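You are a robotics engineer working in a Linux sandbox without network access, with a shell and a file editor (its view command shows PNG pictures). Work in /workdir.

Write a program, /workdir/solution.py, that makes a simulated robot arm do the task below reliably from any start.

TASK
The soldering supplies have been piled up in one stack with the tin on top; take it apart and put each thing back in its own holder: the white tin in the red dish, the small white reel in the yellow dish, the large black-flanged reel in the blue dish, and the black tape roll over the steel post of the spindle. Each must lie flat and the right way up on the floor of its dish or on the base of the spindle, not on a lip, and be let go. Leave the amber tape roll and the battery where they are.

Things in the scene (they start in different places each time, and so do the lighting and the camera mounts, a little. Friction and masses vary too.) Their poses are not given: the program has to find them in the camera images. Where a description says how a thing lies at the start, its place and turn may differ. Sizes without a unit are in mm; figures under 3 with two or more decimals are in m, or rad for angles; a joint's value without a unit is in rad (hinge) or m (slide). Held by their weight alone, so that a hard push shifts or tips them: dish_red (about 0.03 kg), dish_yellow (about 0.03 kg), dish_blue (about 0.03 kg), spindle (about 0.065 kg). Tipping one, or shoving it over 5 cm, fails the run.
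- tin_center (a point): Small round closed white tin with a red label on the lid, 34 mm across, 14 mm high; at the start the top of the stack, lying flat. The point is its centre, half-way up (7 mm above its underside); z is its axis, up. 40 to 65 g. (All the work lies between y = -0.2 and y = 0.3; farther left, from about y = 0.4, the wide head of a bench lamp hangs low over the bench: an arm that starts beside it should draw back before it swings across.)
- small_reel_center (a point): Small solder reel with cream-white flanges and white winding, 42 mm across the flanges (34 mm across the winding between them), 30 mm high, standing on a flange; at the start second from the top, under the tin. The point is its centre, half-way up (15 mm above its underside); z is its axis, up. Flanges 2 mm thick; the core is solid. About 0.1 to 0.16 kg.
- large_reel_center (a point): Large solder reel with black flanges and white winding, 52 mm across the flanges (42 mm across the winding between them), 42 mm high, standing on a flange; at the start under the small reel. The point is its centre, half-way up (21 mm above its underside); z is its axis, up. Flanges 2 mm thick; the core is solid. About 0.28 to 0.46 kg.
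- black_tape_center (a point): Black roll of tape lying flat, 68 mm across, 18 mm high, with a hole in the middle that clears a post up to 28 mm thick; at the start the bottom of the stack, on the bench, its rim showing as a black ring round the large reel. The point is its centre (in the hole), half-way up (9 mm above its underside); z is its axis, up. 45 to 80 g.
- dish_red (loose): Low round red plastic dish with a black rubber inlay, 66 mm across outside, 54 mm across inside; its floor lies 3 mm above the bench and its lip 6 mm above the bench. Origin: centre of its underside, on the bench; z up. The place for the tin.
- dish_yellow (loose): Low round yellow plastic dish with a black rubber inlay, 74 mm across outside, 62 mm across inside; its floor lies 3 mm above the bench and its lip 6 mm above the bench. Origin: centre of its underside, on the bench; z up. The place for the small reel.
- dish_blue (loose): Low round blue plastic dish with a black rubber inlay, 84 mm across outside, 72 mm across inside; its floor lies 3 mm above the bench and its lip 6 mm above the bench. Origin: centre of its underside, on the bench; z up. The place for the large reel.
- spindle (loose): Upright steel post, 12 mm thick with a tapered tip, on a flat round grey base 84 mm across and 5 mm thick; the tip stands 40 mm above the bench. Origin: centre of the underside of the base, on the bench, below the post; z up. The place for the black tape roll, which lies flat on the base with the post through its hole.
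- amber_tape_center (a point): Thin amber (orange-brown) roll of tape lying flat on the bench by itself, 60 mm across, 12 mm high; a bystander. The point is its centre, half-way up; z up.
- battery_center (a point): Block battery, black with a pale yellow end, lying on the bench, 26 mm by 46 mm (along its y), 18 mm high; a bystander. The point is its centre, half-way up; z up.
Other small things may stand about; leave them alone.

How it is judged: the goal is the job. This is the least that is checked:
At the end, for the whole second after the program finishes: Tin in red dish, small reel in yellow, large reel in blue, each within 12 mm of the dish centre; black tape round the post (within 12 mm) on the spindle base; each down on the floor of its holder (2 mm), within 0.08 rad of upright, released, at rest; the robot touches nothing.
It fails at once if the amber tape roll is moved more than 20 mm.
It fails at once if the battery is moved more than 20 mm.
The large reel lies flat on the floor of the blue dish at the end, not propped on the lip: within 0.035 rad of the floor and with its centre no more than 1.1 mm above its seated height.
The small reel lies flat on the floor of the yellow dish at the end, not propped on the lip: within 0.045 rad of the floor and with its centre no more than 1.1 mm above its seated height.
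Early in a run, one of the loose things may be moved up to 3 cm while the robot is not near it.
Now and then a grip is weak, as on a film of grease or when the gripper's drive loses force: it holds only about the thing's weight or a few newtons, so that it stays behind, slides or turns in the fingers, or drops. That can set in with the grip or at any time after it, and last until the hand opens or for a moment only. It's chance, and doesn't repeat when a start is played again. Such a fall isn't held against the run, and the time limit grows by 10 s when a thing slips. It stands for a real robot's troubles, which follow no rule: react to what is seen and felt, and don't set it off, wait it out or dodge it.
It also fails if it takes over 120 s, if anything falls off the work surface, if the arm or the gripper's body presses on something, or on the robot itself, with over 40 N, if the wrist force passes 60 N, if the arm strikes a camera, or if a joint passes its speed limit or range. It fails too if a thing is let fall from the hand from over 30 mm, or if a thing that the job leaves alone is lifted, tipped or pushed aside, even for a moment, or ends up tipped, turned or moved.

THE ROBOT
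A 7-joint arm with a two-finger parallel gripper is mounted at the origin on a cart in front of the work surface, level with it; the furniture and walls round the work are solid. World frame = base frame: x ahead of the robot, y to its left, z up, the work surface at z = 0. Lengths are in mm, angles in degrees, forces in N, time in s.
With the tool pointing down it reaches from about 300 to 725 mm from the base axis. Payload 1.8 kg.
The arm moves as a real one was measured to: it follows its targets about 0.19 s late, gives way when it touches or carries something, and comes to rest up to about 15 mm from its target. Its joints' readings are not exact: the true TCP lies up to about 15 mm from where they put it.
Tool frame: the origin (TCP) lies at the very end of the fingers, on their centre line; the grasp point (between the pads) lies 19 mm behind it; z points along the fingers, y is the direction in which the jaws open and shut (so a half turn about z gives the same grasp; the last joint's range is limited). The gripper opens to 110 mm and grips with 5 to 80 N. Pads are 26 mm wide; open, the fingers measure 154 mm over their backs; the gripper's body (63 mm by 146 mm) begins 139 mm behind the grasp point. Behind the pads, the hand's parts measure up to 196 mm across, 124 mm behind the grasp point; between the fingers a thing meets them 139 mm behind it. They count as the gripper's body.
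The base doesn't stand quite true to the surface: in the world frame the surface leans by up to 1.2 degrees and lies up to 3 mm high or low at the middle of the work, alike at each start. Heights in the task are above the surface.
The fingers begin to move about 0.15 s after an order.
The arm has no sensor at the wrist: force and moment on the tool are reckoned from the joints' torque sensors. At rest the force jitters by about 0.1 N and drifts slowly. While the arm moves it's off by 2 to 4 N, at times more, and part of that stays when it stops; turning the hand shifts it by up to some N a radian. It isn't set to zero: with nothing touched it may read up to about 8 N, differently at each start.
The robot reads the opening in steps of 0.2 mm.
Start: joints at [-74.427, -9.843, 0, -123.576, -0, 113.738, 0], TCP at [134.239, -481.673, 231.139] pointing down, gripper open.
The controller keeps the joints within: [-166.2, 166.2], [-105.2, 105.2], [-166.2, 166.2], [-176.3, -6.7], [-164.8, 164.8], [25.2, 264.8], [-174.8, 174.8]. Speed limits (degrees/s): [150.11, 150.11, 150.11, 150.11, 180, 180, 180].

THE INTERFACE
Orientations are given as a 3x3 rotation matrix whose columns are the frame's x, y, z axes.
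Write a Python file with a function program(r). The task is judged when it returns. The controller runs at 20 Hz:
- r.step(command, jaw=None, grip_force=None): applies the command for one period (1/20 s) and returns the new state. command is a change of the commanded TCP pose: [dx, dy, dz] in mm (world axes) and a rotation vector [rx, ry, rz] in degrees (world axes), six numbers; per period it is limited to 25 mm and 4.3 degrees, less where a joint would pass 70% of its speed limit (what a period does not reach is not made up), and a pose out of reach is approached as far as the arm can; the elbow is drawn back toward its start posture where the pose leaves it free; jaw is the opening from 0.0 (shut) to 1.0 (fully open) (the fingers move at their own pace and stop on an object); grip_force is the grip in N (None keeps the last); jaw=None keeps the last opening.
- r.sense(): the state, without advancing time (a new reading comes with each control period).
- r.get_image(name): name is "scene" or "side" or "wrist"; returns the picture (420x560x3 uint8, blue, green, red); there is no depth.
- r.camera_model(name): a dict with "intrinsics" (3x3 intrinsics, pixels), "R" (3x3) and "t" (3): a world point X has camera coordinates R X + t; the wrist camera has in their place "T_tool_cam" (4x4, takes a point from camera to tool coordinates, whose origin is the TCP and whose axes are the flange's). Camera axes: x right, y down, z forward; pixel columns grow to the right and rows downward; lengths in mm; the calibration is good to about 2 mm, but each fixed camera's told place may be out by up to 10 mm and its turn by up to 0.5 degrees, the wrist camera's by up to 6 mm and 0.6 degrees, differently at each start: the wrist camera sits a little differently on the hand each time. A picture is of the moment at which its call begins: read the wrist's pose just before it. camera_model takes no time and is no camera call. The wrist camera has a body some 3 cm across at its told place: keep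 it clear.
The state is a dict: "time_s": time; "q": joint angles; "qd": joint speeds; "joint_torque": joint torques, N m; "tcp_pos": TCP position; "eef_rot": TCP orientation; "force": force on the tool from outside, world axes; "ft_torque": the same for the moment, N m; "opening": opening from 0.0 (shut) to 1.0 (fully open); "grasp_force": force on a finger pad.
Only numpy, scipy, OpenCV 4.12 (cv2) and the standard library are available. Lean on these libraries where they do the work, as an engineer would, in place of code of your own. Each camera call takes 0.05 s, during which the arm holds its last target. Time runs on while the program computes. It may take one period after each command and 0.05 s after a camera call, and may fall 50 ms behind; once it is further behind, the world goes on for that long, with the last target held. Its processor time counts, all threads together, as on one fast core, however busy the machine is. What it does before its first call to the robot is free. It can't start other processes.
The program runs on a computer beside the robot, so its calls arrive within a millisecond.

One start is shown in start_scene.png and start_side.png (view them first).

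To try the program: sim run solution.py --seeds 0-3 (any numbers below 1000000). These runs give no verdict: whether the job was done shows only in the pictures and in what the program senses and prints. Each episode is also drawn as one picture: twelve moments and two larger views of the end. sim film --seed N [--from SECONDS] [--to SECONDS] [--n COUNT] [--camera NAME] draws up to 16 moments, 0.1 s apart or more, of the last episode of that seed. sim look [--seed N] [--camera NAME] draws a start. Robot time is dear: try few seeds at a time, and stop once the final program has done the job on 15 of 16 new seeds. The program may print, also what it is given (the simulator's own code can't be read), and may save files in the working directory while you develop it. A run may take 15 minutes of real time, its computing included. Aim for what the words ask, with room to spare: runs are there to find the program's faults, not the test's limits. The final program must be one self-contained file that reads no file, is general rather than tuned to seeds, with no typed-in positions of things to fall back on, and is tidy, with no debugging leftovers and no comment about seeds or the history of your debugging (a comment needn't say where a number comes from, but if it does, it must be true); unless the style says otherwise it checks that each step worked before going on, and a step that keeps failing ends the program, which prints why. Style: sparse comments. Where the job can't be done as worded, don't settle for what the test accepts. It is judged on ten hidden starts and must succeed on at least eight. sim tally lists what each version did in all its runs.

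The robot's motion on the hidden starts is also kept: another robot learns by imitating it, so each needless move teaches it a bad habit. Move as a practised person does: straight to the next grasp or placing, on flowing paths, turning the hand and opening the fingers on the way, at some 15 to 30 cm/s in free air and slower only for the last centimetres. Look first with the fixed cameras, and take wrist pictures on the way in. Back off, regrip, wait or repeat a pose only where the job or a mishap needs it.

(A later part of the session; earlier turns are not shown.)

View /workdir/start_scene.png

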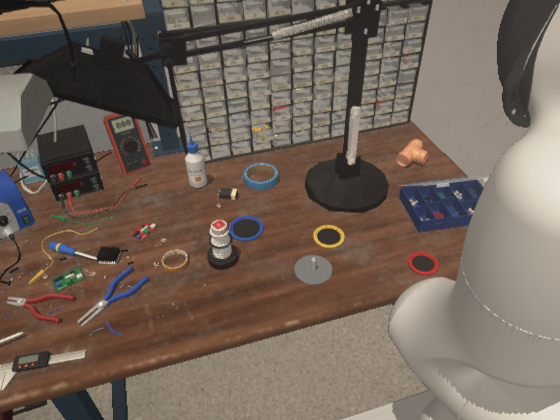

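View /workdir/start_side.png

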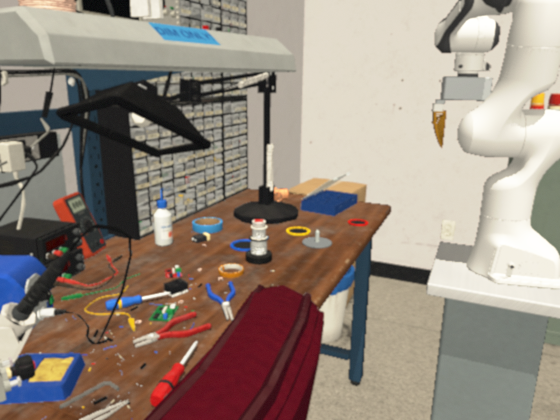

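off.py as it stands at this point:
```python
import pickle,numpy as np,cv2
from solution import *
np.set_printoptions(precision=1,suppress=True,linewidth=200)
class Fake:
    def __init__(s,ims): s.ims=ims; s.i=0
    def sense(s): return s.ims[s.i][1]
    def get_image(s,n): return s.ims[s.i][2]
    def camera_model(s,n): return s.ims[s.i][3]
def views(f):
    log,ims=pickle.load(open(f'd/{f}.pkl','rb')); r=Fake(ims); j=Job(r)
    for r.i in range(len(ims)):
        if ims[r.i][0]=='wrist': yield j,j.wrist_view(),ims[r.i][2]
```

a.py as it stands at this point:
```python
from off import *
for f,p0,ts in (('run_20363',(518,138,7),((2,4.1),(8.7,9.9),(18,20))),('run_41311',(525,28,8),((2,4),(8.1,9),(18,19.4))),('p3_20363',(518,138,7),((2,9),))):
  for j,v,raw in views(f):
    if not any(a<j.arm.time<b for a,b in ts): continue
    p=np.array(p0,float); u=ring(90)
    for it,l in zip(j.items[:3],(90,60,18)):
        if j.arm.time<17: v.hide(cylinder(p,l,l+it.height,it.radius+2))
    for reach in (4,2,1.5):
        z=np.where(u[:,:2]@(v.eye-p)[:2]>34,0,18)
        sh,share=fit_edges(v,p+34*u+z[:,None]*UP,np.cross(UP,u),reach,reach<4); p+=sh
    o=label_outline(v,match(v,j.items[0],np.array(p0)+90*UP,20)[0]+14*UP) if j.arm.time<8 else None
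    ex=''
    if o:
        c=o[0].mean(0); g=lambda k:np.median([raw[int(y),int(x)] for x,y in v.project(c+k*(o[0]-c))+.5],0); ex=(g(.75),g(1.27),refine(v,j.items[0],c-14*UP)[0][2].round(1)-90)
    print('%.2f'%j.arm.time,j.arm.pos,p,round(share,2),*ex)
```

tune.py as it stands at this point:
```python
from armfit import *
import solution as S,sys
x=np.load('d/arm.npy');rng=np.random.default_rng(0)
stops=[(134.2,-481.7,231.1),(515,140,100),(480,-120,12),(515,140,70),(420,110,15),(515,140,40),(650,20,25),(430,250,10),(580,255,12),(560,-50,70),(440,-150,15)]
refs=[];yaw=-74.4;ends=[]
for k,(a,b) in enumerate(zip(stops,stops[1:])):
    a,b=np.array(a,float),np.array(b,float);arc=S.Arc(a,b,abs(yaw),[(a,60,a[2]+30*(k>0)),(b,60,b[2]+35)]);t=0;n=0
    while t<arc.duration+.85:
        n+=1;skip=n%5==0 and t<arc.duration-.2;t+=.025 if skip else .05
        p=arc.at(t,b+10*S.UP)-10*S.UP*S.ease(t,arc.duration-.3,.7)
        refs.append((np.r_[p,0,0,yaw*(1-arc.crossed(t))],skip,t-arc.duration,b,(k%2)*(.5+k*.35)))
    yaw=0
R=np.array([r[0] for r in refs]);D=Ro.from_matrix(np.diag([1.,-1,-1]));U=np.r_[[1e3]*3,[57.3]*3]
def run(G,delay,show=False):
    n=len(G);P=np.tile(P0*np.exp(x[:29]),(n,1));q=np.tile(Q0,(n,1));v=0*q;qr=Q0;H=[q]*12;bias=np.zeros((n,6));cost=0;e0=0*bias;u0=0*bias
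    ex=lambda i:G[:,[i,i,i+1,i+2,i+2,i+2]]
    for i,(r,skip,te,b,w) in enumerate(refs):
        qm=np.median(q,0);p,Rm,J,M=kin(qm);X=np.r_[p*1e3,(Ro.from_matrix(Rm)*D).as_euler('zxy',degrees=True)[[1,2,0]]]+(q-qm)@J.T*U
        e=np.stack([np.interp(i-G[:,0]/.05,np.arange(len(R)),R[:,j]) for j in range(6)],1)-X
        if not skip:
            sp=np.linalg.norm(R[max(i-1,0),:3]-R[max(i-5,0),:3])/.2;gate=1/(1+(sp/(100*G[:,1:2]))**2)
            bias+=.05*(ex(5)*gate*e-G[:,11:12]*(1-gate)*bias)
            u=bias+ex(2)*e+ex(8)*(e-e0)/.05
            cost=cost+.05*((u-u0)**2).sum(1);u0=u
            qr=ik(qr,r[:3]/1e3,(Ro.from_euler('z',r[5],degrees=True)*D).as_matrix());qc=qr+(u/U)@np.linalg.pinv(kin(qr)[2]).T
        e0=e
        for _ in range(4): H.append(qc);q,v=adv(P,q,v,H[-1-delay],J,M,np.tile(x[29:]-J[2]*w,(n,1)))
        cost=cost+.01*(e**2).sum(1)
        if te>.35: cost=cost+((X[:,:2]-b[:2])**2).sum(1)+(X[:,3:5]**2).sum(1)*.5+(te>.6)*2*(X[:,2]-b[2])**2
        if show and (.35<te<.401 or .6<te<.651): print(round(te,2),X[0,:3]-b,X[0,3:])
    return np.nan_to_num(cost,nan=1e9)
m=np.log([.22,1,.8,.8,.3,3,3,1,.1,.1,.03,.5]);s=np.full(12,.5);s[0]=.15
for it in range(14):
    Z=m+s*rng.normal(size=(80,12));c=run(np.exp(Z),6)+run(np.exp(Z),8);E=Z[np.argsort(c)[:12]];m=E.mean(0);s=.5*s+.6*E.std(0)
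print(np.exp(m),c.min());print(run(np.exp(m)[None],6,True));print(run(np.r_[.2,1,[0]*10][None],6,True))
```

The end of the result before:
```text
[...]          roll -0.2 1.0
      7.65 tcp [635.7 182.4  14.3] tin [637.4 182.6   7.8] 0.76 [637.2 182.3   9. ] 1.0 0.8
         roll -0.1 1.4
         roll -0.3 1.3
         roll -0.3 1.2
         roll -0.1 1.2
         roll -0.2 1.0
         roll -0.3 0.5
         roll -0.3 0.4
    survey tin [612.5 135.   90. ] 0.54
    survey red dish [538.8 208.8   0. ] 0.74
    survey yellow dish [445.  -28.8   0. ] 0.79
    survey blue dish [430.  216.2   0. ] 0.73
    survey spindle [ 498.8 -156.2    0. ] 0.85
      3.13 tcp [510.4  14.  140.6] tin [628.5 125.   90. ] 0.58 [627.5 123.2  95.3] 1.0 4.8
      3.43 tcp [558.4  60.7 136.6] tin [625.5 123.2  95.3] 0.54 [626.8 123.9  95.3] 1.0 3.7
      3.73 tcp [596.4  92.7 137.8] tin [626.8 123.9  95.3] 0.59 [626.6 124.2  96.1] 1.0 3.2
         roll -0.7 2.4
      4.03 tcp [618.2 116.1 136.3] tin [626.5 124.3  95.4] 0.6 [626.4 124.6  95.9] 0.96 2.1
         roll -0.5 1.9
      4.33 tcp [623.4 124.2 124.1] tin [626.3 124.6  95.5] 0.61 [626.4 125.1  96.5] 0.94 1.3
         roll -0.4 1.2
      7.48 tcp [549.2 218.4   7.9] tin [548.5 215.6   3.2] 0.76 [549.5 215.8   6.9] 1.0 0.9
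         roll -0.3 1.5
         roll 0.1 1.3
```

```bash
cd /workdir; grep -E '^seed.*ran|dish|down|grip' out.txt | grep -v survey| cut -c1-130; cat > sheet.py <<'E'
import pickle,numpy as np,cv2,sys
I=[]
for a in sys.argv[1:]:
    k,t0,t1=a.split(':')
    log,ims=pickle.load(open(f'd/run_{k}.pkl','rb'))
    for n,s,im,m in ims:
        if float(t0)<=s['time_s']<=float(t1):
            i=im.copy(); cv2.putText(i,'%s %.2f'%(k,s['time_s']),(2,410),0,.7,(0,255,0),2); I.append(i)
c=3 if len(I)<10 else 4
I+=[0*I[0]]*(-len(I)%c)
M=np.vstack([np.hstack(I[i:i+c]) for i in range(0,len(I),c)]); f=min(1,1900/max(M.shape))
cv2.imwrite('m.png',cv2.resize(M,None,fx=f,fy=f,interpolation=cv2.INTER_AREA))
E
python3 sheet.py 12980:2:6.7 12980:9.5:11 30113:10:13
```

View /workdir/m.png

```text
seed 1: ran (17.04 s, 0.09 s of it while the program computed)
      2.59 tcp [421.6 -80.9 139. ] red dish [ 543.5 -141.5    0. ] 0.82 [ 542.  -141.6    7.3] 1.0 1.3
      2.89 tcp [465.8 -28.7 137.2] red dish [ 542.  -141.6    7.3] 0.8 [ 541.3 -141.     7.4] 1.0 1.0
      3.19 tcp [504.3   2.1 140.1] red dish [ 541.3 -141.     7.4] 0.81 [ 540.8 -140.4    7.5] 1.0 1.0
      3.49 tcp [519.7  25.9 135.5] red dish [ 540.8 -140.4    7.5] 0.81 [ 540.4 -140.1    7.8] 1.0 1.0
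    grip 4.24 0 [-0.5 -0.8  2. ] [524.1  29.2  97.8] 30.6 20
      4.79 tcp [532.1   8.2 116.8] red dish [ 530.4 -158.1    7.8] 0.81 [ 531.1 -158.1    8.5] 1.0 1.0
      5.09 tcp [527.9 -58.5 111.6] red dish [ 531.1 -158.1    8.5] 0.78 [ 531.1 -158.4    6.9] 1.0 0.9
      5.39 tcp [ 524.8 -134.9   60.3] red dish [ 531.1 -156.4    6.9] 0.55 [ 531.3 -157.     7.2] 0.71 0.9
      5.69 tcp [ 528.9 -155.8   26. ] red dish [ 531.3 -157.     7.2] 0.38 [ 531.4 -156.9    7.1] 0.4 1.3
    down 6.34 [2.3 0.3 3. ] [ 531.4 -156.9    7.1] 8.5
      6.59 tcp [ 534.1 -156.9   16.4] red dish [ 530.1 -158.1    7.1] 0.5 [ 530.1 -158.1    7.1] 0.0 1.6
      7.34 tcp [ 543.2 -123.5   85.3] yellow dish [677.2  63.8   0. ] 0.83 [675.8  62.    2.6] 1.0 0.9
      7.64 tcp [529.2 -42.1 121.5] yellow dish [675.8  62.    2.6] 0.82 [676.1  61.7   2.3] 1.0 0.8
      7.94 tcp [525.2  13.4 114.4] yellow dish [676.1  61.7   2.3] 0.82 [675.9  62.6   3.3] 1.0 0.8
      8.24 tcp [524.8  25.7  98.5] yellow dish [675.9  62.6   3.3] 0.83 [675.5  63.4   4.3] 1.0 0.7
    grip 8.89 0 [-0.4 -1.5  1.1] [526.1  30.4  67.5] 34.3 30
      9.44 tcp [544.6  34.5  93. ] yellow dish [675.5  63.4   4.3] 0.83 [674.9  63.8   4.5] 1.0 0.7
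      9.74 tcp [598.6  48.8  95.9] yellow dish [672.9  63.8   4.5] 0.8 [674.   64.1   3. ] 1.0 0.7
      10.04 tcp [659.2  62.2  48.3] yellow dish [672.   64.1   3. ] 0.48 [672.2  64.9   2.8] 0.56 1.0
    down 10.89 [ 1.7 -1.3  3.5] [672.2  64.9   2.8] 7.5
      11.19 tcp [675.3  63.7  17. ] yellow dish [670.9  64.9   2.8] 0.43 [670.9  64.9   2.8] 0.0 1.4
      11.79 tcp [675.8  62.   47.5] blue dish [ 372.5 -105.     0. ] 0.0
      12.09 tcp [629.9  50.6  89.3] blue dish [472.5 -13.    0. ] 0.0
      12.39 tcp [556.3  34.1  83.9] blue dish [470.5 -99.    0. ] 0.06
      12.69 tcp [521.1  27.2  74.8] blue dish [426.5 -63.    0. ] 0.13
      12.99 tcp [518.7  28.   51.4] blue dish [428.5 -63.    0. ] 0.07
    grip 13.69 2 [-0.6  0.7 -2. ] [525.   30.1  25.2] 43.0 45
      14.24 tcp [521.4  21.1  43.2] blue dish [462.5 -45.    0. ] 0.05
      14.54 tcp [471.6 -21.2  49.1] blue dish [424.5 -65.    0. ] 0.22
    Stopped: cannot seat the large reel in the blue dish
seed 2: ran (24.53 s, 0.08 s of it while the program computed)
      2.68 tcp [431.8 -58.5 140.4] red dish [441.8  35.8   0. ] 0.66 [441.1  38.8  -6.5] 1.0 1.6
      2.98 tcp [475.9  -8.4 136. ] red dish [439.1  38.8  -6.5] 0.58 [439.4  37.7  -5.9] 0.54 1.7
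      3.28 tcp [523.   23.4 132.3] red dish [437.4  37.7  -5.9] 0.84 [439.1  38.2  -3.2] 1.0 1.3
      3.58 tcp [544.8  48.3 126.5] red dish [437.1  38.2  -3.2] 0.82 [438.4  38.2  -1.8] 1.0 1.1
    grip 4.33 0 [-0.7  0.3  2.1] [546.8  51.3  94.8] 30.6 20
      4.88 tcp [543.4  46.4 113.9] red dish [438.4  38.2  -1.8] 0.54 [438.1  38.6  -1.1] 0.72 1.2
      5.18 tcp [479.1  41.7 105.6] red dish [438.1  38.6  -1.1] 0.12
      5.48 tcp [435.3  35.7  58.1] red dish [438.1  38.6  -1.1] 0.49 [440.3  39.    0.2] 0.58 1.3
      5.78 tcp [433.9  39.4  22.2] red dish [438.3  41.    0.2] 0.42 [439.9  40.2   0.9] 0.44 1.5
    down 6.38 [0.9 0.2 3.9] [439.9  40.2   0.9] 7.1
      6.63 tcp [442.   40.6  11.2] red dish [438.7  40.2   0.9] 0.49 [439.5  40.    1. ] 0.31 1.7
      7.23 tcp [445.8  37.6  42.3] yellow dish [ 436.  -185.5    0. ] 0.63 [ 442.9 -170.6   17.3] 0.68 1.1
      7.53 tcp [477.6  40.6 109. ] yellow dish [ 442.9 -172.6   17.3] 0.73 [ 444.  -171.3   19. ] 0.94 0.9
      7.83 tcp [525.9  50.3 126. ] yellow dish [ 444.  -171.3   19. ] 0.66 [ 444.5 -170.4   19.1] 0.99 0.9
      8.13 tcp [547.   53.4  91.3] yellow dish [ 442.5 -168.4   19.1] 0.37 [ 445.  -168.    20.2] 0.46 1.3
    grip 9.03 5 [-0.6  0.   1.8] [547.3  52.3  66.7] 34.1 30
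      9.88 tcp [507.8 -36.5  81.2] yellow dish [ 445.  -170.    20.2] 0.48 [ 445.1 -172.3   19. ] 0.68 1.1
      10.18 tcp [ 470.3 -115.4   55.8] yellow dish [ 445.1 -174.3   19. ] 0.32 [ 445.3 -174.4   18.3] 0.48 1.3
      10.48 tcp [ 447.8 -166.    47.8] yellow dish [ 443.3 -176.4   18.3] 0.35 [ 444.8 -176.4   17.9] 0.36 1.6
    down 11.78 [-0.3  0.  -7.5] [ 444.8 -176.4   17.9] 5.2
      12.08 tcp [ 446.2 -176.7   19.5] yellow dish [ 444.8 -176.4   17.9] 0.34 [ 445.3 -176.3   17.7] 0.11 1.8
      13.18 tcp [484.3 -82.6  91.9] blue dish [595. 235.   0.] 0.02
      13.48 tcp [518.4  -5.3  90.4] blue dish [585. 289.   0.] 0.34 [585.8 287.3   1.2] 0.38 3.9
      13.78 tcp [545.4  43.9  86.3] blue dish [585.8 285.3   1.2] 0.71 [584.7 287.9  -0.7] 1.0 0.7
      14.08 tcp [546.1  52.   59.2] blue dish [582.7 289.9  -0.7] 0.58 [584.2 287.8  -0.1] 0.75 0.7
    grip 14.73 0 [-0.5 -0.9 -0.5] [548.6  50.7  24.5] 43.0 45
      15.53 tcp [561.2 138.   83.9] blue dish [582.2 289.8  -0.1] 0.72 [582.2 290.8  -2.4] 0.97 0.6
      15.83 tcp [564.9 223.1  82.2] blue dish [580.2 290.8  -2.4] 0.8 [580.7 290.1  -1.9] 1.0 0.6
      16.13 tcp [578.  281.6  58.3] blue dish [576.7 290.1  -1.9] 0.45 [578.6 290.2  -1.5] 0.49 1.0
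      16.43 tcp [576.  289.5  29.7] blue dish [576.6 290.2  -1.5] 0.43 [578.  290.1  -0.5] 0.46 1.2
    down 16.93 [ 1.6 -1.3  4.4] [578.  290.1  -0.5] 2.5
      17.23 tcp [582.3 289.6  21.2] blue dish [576.8 290.1  -0.5] 0.4 [577.4 290.7  -0.5] 0.27 1.5
    grip 19.78 2 [-2.  -0.9 -1.6] [549.4  49.2   6.4] 64.2 26
    down 22.13 [ 1.1  0.1 -0.3] [608.5 140.2   5.6] 7.8
seed 3: ran (27.25 s, 0.1 s of it while the program computed)
      3.30 tcp [352.2 132.  141.3] red dish [598.  167.2   0. ] 0.07
      3.60 tcp [372.3 192.2 136.7] red dish [598.  175.2   0. ] 0.07
      3.90 tcp [397.4 233.7 142.8] red dish [638.  181.2   0. ] 0.51 [634.6 183.1   6.3] 0.62 2.6
      4.20 tcp [408.9 264.3 141.4] red dish [634.6 183.1   6.3] 0.68 [633.2 183.7   8.7] 0.78 1.6
      4.50 tcp [413.8 280.2 127.7] red dish [633.2 183.7   8.7] 0.68 [632.4 184.8   9.5] 0.81 1.2
    grip 5.15 1 [ 1.2 -1.9  1.1] [413.7 280.8  96.8] 30.6 21
      5.95 tcp [485.2 243.5 128.8] red dish [632.4 184.8   9.5] 0.76 [633.3 184.8   7.4] 1.0 1.1
      6.25 tcp [558.  207.4  90. ] red dish [633.3 184.8   7.4] 0.76 [633.3 184.3   4.5] 1.0 0.9
      6.55 tcp [617.3 184.6  38.8] red dish [631.3 184.3   4.5] 0.47 [632.3 184.6   4.8] 0.57 1.1
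    down 7.40 [ 3.9 -3.2  1.9] [632.3 184.6   4.8] 7.4
      7.65 tcp [635.7 182.4  14.3] red dish [632.3 184.6   4.8] 0.52 [632.2 185.2   5.1] 0.31 1.2
      8.55 tcp [560.6 227.2 111.7] yellow dish [493.   76.5   0. ] 0.06
      8.85 tcp [474.3 258.5 116.4] yellow dish [449.   54.5   0. ] 0.7 [449.4  56.7   4.7] 0.87 1.4
      9.15 tcp [425.6 276.4 110.4] yellow dish [449.4  54.7   4.7] 0.83 [449.6  57.4   6.8] 0.98 1.0
      9.45 tcp [412.2 274.3  95.7] yellow dish [449.6  57.4   6.8] 0.83 [449.7  58.2   8. ] 0.99 0.8
    grip 10.25 0 [-0.3 -0.9 -1.3] [415.  279.   65.7] 33.6 54
      11.00 tcp [433.2 217.   84.2] yellow dish [449.7  58.2   8. ] 0.79 [450.3  57.7   7.3] 1.0 0.7
      11.30 tcp [437.9 128.7  59.9] yellow dish [450.3  57.7   7.3] 0.53 [451.5  57.4   7.5] 0.76 0.7
      11.60 tcp [447.   70.7  50.4] yellow dish [451.5  57.4   7.5] 0.28 [452.3  56.4   7.8] 0.46 1.1
    down 12.60 [-0.1 -0.6 -0.4] [452.3  56.4   7.8] 4.4
      12.90 tcp [453.4  56.2  19.8] yellow dish [452.3  56.4   7.8] 0.29 [452.2  56.9   7.6] 0.36 1.4
      13.85 tcp [443.  131.6  90. ] blue dish [ 445.  -106.5    0. ] 0.8 [447.3 -94.   15.2] 0.94 0.9
      14.15 tcp [421.7 211.8  88.7] blue dish [447.3 -94.   15.2] 0.31 [446.2 -92.1  14.9] 0.38 1.3
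      14.45 tcp [417.3 266.8  85.8] blue dish [446.2 -50.1  14.9] 0.02
      14.75 tcp [410.8 279.   59.4] blue dish [412.2 -42.1  14.9] 0.01
    grip 15.35 0 [ 0.3 -1.1  0.1] [413.  279.7  22.7] 43.0 45
      16.70 tcp [432.2  62.8  69.4] blue dish [448.2 -96.1  14.9] 0.73 [448.  -96.4  14. ] 1.0 0.6
      17.00 tcp [436.5 -15.3  67.5] blue dish [448.  -98.4  14. ] 0.49 [448.2 -98.6  13.2] 0.7 0.7
      17.30 tcp [437.3 -71.7  63. ] blue dish [448.2 -98.6  13.2] 0.39 [ 448.5 -100.1   12.7] 0.49 1.0
      17.60 tcp [445.8 -95.6  54.3] blue dish [ 446.5 -100.1   12.7] 0.39 [ 448.6 -100.5   12.2] 0.43 1.2
    down 18.65 [ 1.1 -0.5 -2.5] [ 448.6 -100.5   12.2] 6.0
      18.95 tcp [ 451.8 -101.1   26.6] blue dish [ 447.4 -100.5   12.2] 0.38 [ 447.4 -100.5   12.2] 0.0 1.6
    grip 22.10 0 [-1.1 -0.6  0.2] [414.2 279.9   3.7] 64.2 25
    down 24.85 [ 0.7  1.2 -2.5] [529.7 164.4   7.4] 3.4
seed 4: ran (13.43 s, 0.08 s of it while the program computed)
      3.13 tcp [510.4  14.  140.6] red dish [558.8 198.8   0. ] 0.79 [558.1 200.5  -2.2] 1.0 1.5
      3.43 tcp [558.4  60.7 136.6] red dish [558.1 200.5  -2.2] 0.79 [557.2 201.   -2.9] 1.0 1.1
      3.73 tcp [596.4  92.7 137.8] red dish [547.2 217.   -2.9] 0.78 [548.1 217.1  -3.2] 1.0 1.1
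      4.03 tcp [618.2 116.1 136.3] red dish [548.1 217.1  -3.2] 0.79 [547.7 217.   -3.3] 1.0 1.1
      4.33 tcp [623.4 124.2 124.1] red dish [547.7 217.   -3.3] 0.73 [547.2 217.2  -3.4] 1.0 1.0
    grip 4.93 0 [-1.2  1.9  1.8] [626.3 125.   96.2] 30.6 20
      5.48 tcp [627.8 138.4 116.4] red dish [547.2 217.2  -3.4] 0.73 [546.9 217.8  -2.7] 1.0 1.0
      5.78 tcp [581.4 184.1 108.1] red dish [546.9 217.8  -2.7] 0.5 [547.  217.6  -2. ] 0.65 1.2
      6.08 tcp [543.5 217.5  59.2] red dish [545.  217.6  -2. ] 0.47 [546.6 218.6  -0.6] 0.54 1.4
      6.38 tcp [542.9 215.7  20.5] red dish [544.6 218.6  -0.6] 0.42 [546.  219.6   0.2] 0.42 1.6
    down 7.23 [ 1.3 -1.4  0.6] [546.  219.6   0.2] 4.1
      7.48 tcp [549.2 218.4   7.9] red dish [547.2 215.8   0.2] 0.5 [547.9 216.8   0.2] 0.18 1.8
      8.08 tcp [554.  215.1  39.1] yellow dish [395.  -78.8   0. ] 0.0
      8.38 tcp [579.9 181.  106.6] yellow dish [395.  -78.8   0. ] 0.0
      8.68 tcp [611.2 132.  122.1] yellow dish [489.   21.2   0. ] 0.01
      8.98 tcp [623.5 122.7  98.4] yellow dish [459.  -72.8   0. ] 0.0
    grip 9.78 2 [-0.5 -0.1 -1.5] [627.2 125.3  65.9] 29.4 36
      10.63 tcp [567.1  64.3  76.2] yellow dish [493.  -78.8   0. ] 0.05
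      10.93 tcp [492.8   6.9  47.1] yellow dish [451.  -34.8   0. ] 0.12
    Stopped: cannot seat the small reel in the yellow dish
```

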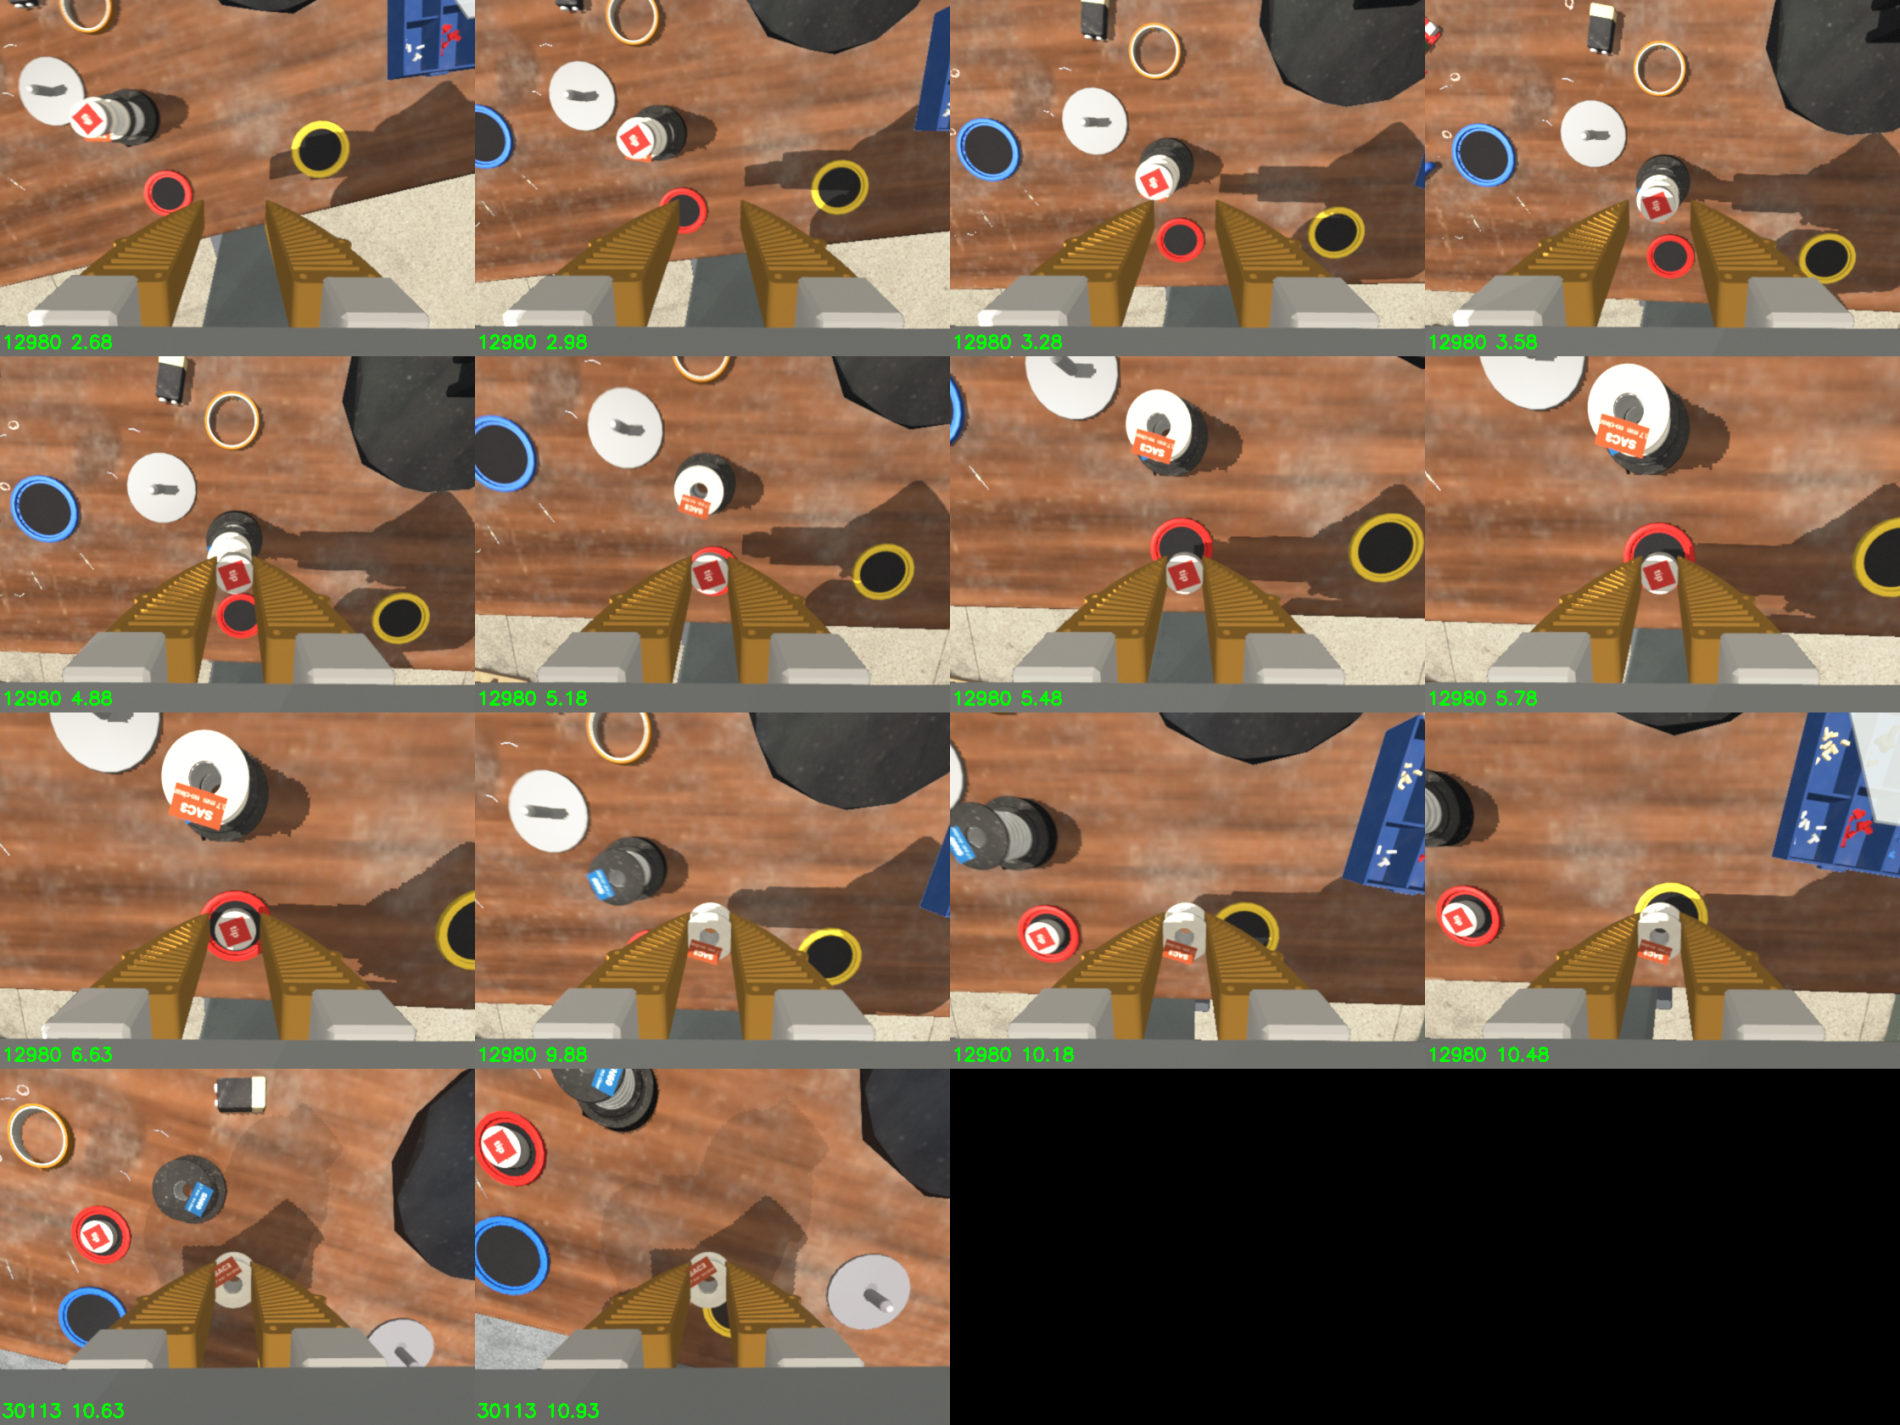

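```bash
cd /workdir; python3 - <<'E'
s=open('tune.py').read()
s=s.replace("while t<arc.duration+.85:","while t<arc.duration+.45:").replace("p=arc.at(t,b+10*S.UP)-10*S.UP*S.ease(t,arc.duration-.3,.7)","p=arc.at(t,b)").replace("t-arc.duration,b,","t-arc.duration+.4,b,").replace("t<arc.duration-.2","t<arc.duration-.3")
s=s.replace("i-G[:,0]/.05","i-G[:,[0,12,13,0,0,0][j]]/.05").replace("ex=lambda i:G[:,[i,i,i+1,i+2,i+2,i+2]]","ex=lambda i:G[:,[i,{2:14,5:15,8:8}[i],i+1,i+2,i+2,i+2]]*(i!=8)")
s=s.replace("m=np.log([.22,1,.8,.8,.3,3,3,1,.1,.1,.03,.5]);s=np.full(12,.5);s[0]=.15","m=np.log([.25,1.3,.7,.4,.4,4,2.5,.4,.1,.1,.03,.7,.22,.25,.25,2.8]);s=np.full(16,.4);s[[0,12,13]]=.15").replace("(80,12)","(100,16)").replace("run(np.exp(Z),6)+run(np.exp(Z),8)","run(np.exp(Z),7)+run(np.exp(Z),9)").replace("[None],6,True));print(run(np.r_[.2,1,[0]*10][None],6,True))","[None],7,True))").replace("(te>.6)*2*","(te>.6)*4*")
open('tune.py','w').write(s)
E
python3 tune.py
cat > a.py <<'E'
from off import *
for k,p in ((20363,(515,139,96.8)),(41311,(524,28,98.3)),(12980,(547,51,96)),(18604,(414,280,96.8)),(30113,(626,124,96.2))):
  for j,v,raw in views(f'run_{k}'):
    if not 2<j.arm.time<4.6: continue
    o=label_outline(v,match(v,j.items[0],np.array(p),20)[0]+14*UP)
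    c=o[0].mean(0); g=lambda k:np.median([raw[int(y),int(x)] for x,y in v.project(c+k*(o[0]-c))+.5],0); v.white=1e3
    dz=refine(v,j.items[0],c-14*UP,100)[0][2]-p[2]; d=v.eye[2]-c[2]
    print(k,j.arm.pos,g(.75),g(1.27),'%.1f px %.2f'%(dz,-dz/d*11*312/d))
E
python3 a.py
```

```text
[0.27 1.1  1.11 0.27 0.83 3.67 2.27 0.27 0.25 0.11 0.1  1.1  0.23 0.28 0.77 3.51] 1552.4373008375164
0.35 [0.83 0.66 4.3 ] [-0.09  0.49 -0.46]
0.4 [0.46 0.55 2.79] [-0.08  0.46 -0.45]
0.6 [0.36 0.43 0.7 ] [-0.04  0.28 -0.43]
0.65 [0.45 0.42 0.7 ] [-0.03  0.26 -0.43]
0.38 [-0.02  0.46  3.42] [ 0.09  0.43 -0.2 ]
0.63 [0.61 0.31 0.75] [ 0.07  0.34 -0.19]
0.38 [ 0.96 -0.21  4.3 ] [-0.08  0.37  0.45]
0.63 [ 0.57 -0.27  1.71] [-0.04  0.24  0.45]
0.38 [-2.2  -0.    3.78] [-0.13  0.44 -0.01]
0.63 [-0.63  0.23  0.35] [-0.13  0.47 -0.03]
0.37 [3.34 0.28 3.38] [-0.05  0.2   0.36]
0.62 [ 0.32 -0.22  0.77] [-0.11  0.4   0.38]
0.39 [-0.14 -0.02  1.55] [-0.03  0.49 -0.33]
0.64 [0.67 0.24 1.13] [-0.02  0.44 -0.3 ]
0.36 [-2.71 -1.84  6.57] [-0.14  0.26  0.47]
0.61 [-1.17 -1.1   0.43] [-0.13  0.24  0.44]
0.4 [-0.19  0.79  0.18] [-0.23  0.55 -0.4 ]
0.65 [0.07 0.68 0.17] [-0.22  0.53 -0.39]
0.37 [-1.35  0.71  3.85] [-0.03  0.37 -0.22]
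0.62 [0.19 0.58 1.16] [-0.04  0.2  -0.21]
0.36 [-4.15  1.85  4.63] [ 0.23  0.8  -0.21]
0.61 [-2.4   1.27 -1.39] [ 0.21  0.76 -0.2 ]
[705.06]
20363 [419.5  10.7 127.7] [ 70.  79. 251.] [248. 252. 253.] -2.0 px 0.12
20363 [446.3  53.1 126.1] [ 72.  80. 252.] [250. 253. 254.] -4.8 px 0.30
20363 [481.4  91.  127.2] [ 71.  79. 251.] [250. 253. 254.] -6.1 px 0.38
20363 [502.5 122.1 122.4] [ 40.  45. 150.] [146.  156.5 161. ] 0.9 px -0.06
20363 [512.  134.1 120.2] [ 40.  44. 150.] [147. 158. 162.] 0.4 px -0.02
41311 [421.6 -80.9 139. ] [ 64.  75. 252.] [241. 251. 254.] -3.4 px 0.19
41311 [465.8 -28.7 137.2] [ 69.  81. 253.] [244.  252.5 254. ] -4.3 px 0.25
41311 [504.3   2.1 140.1] [ 71.   84.5 254. ] [239.5 251.  253.5] -5.7 px 0.32
41311 [519.7  25.9 135.5] [ 47.   54.5 180. ] [157. 177. 192.] -0.3 px 0.02
12980 [431.8 -58.5 140.4] [ 73.  85. 254.] [253. 255. 255.] -15.8 px 0.85
12980 [475.9  -8.4 136. ] [ 72.  83. 254.] [253. 254. 255.] -10.8 px 0.61
12980 [523.   23.4 132.3] [ 73.  84. 254.] [252. 254. 255.] -8.8 px 0.51
12980 [544.8  48.3 126.5] [ 41.  47. 170.] [159.  174.  181.5] -0.3 px 0.02
18604 [352.2 132.  141.3] [ 70.  80. 252.] [248. 253. 254.] 1.7 px -0.09
18604 [372.3 192.2 136.7] [ 71.  81. 253.] [250.  253.5 254. ] -2.0 px 0.11
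18604 [397.4 233.7 142.8] [ 40.   43.5 151. ] [138.  149.5 161.5] -0.5 px 0.03
18604 [408.9 264.3 141.4] [ 38.  42. 146.] [138. 152. 158.] 0.6 px -0.03
18604 [413.8 280.2 127.7] [ 38.   42.5 146. ] [139. 151. 157.] 0.2 px -0.01
30113 [510.4  14.  140.6] [ 81.  91. 255.] [255. 255. 255.] -4.9 px 0.26
30113 [558.4  60.7 136.6] [ 86.5  98.  255. ] [254. 255. 255.] -6.6 px 0.36
30113 [596.4  92.7 137.8] [ 75.  86. 253.] [249. 253. 254.] -3.8 px 0.20
30113 [618.2 116.1 136.3] [ 51.5  58.5 191.5] [181.5 196.5 207.5] -1.5 px 0.08
30113 [623.4 124.2 124.1] [ 46.   51.  180.5] [167.  182.  191.5] 1.0 px -0.06
```

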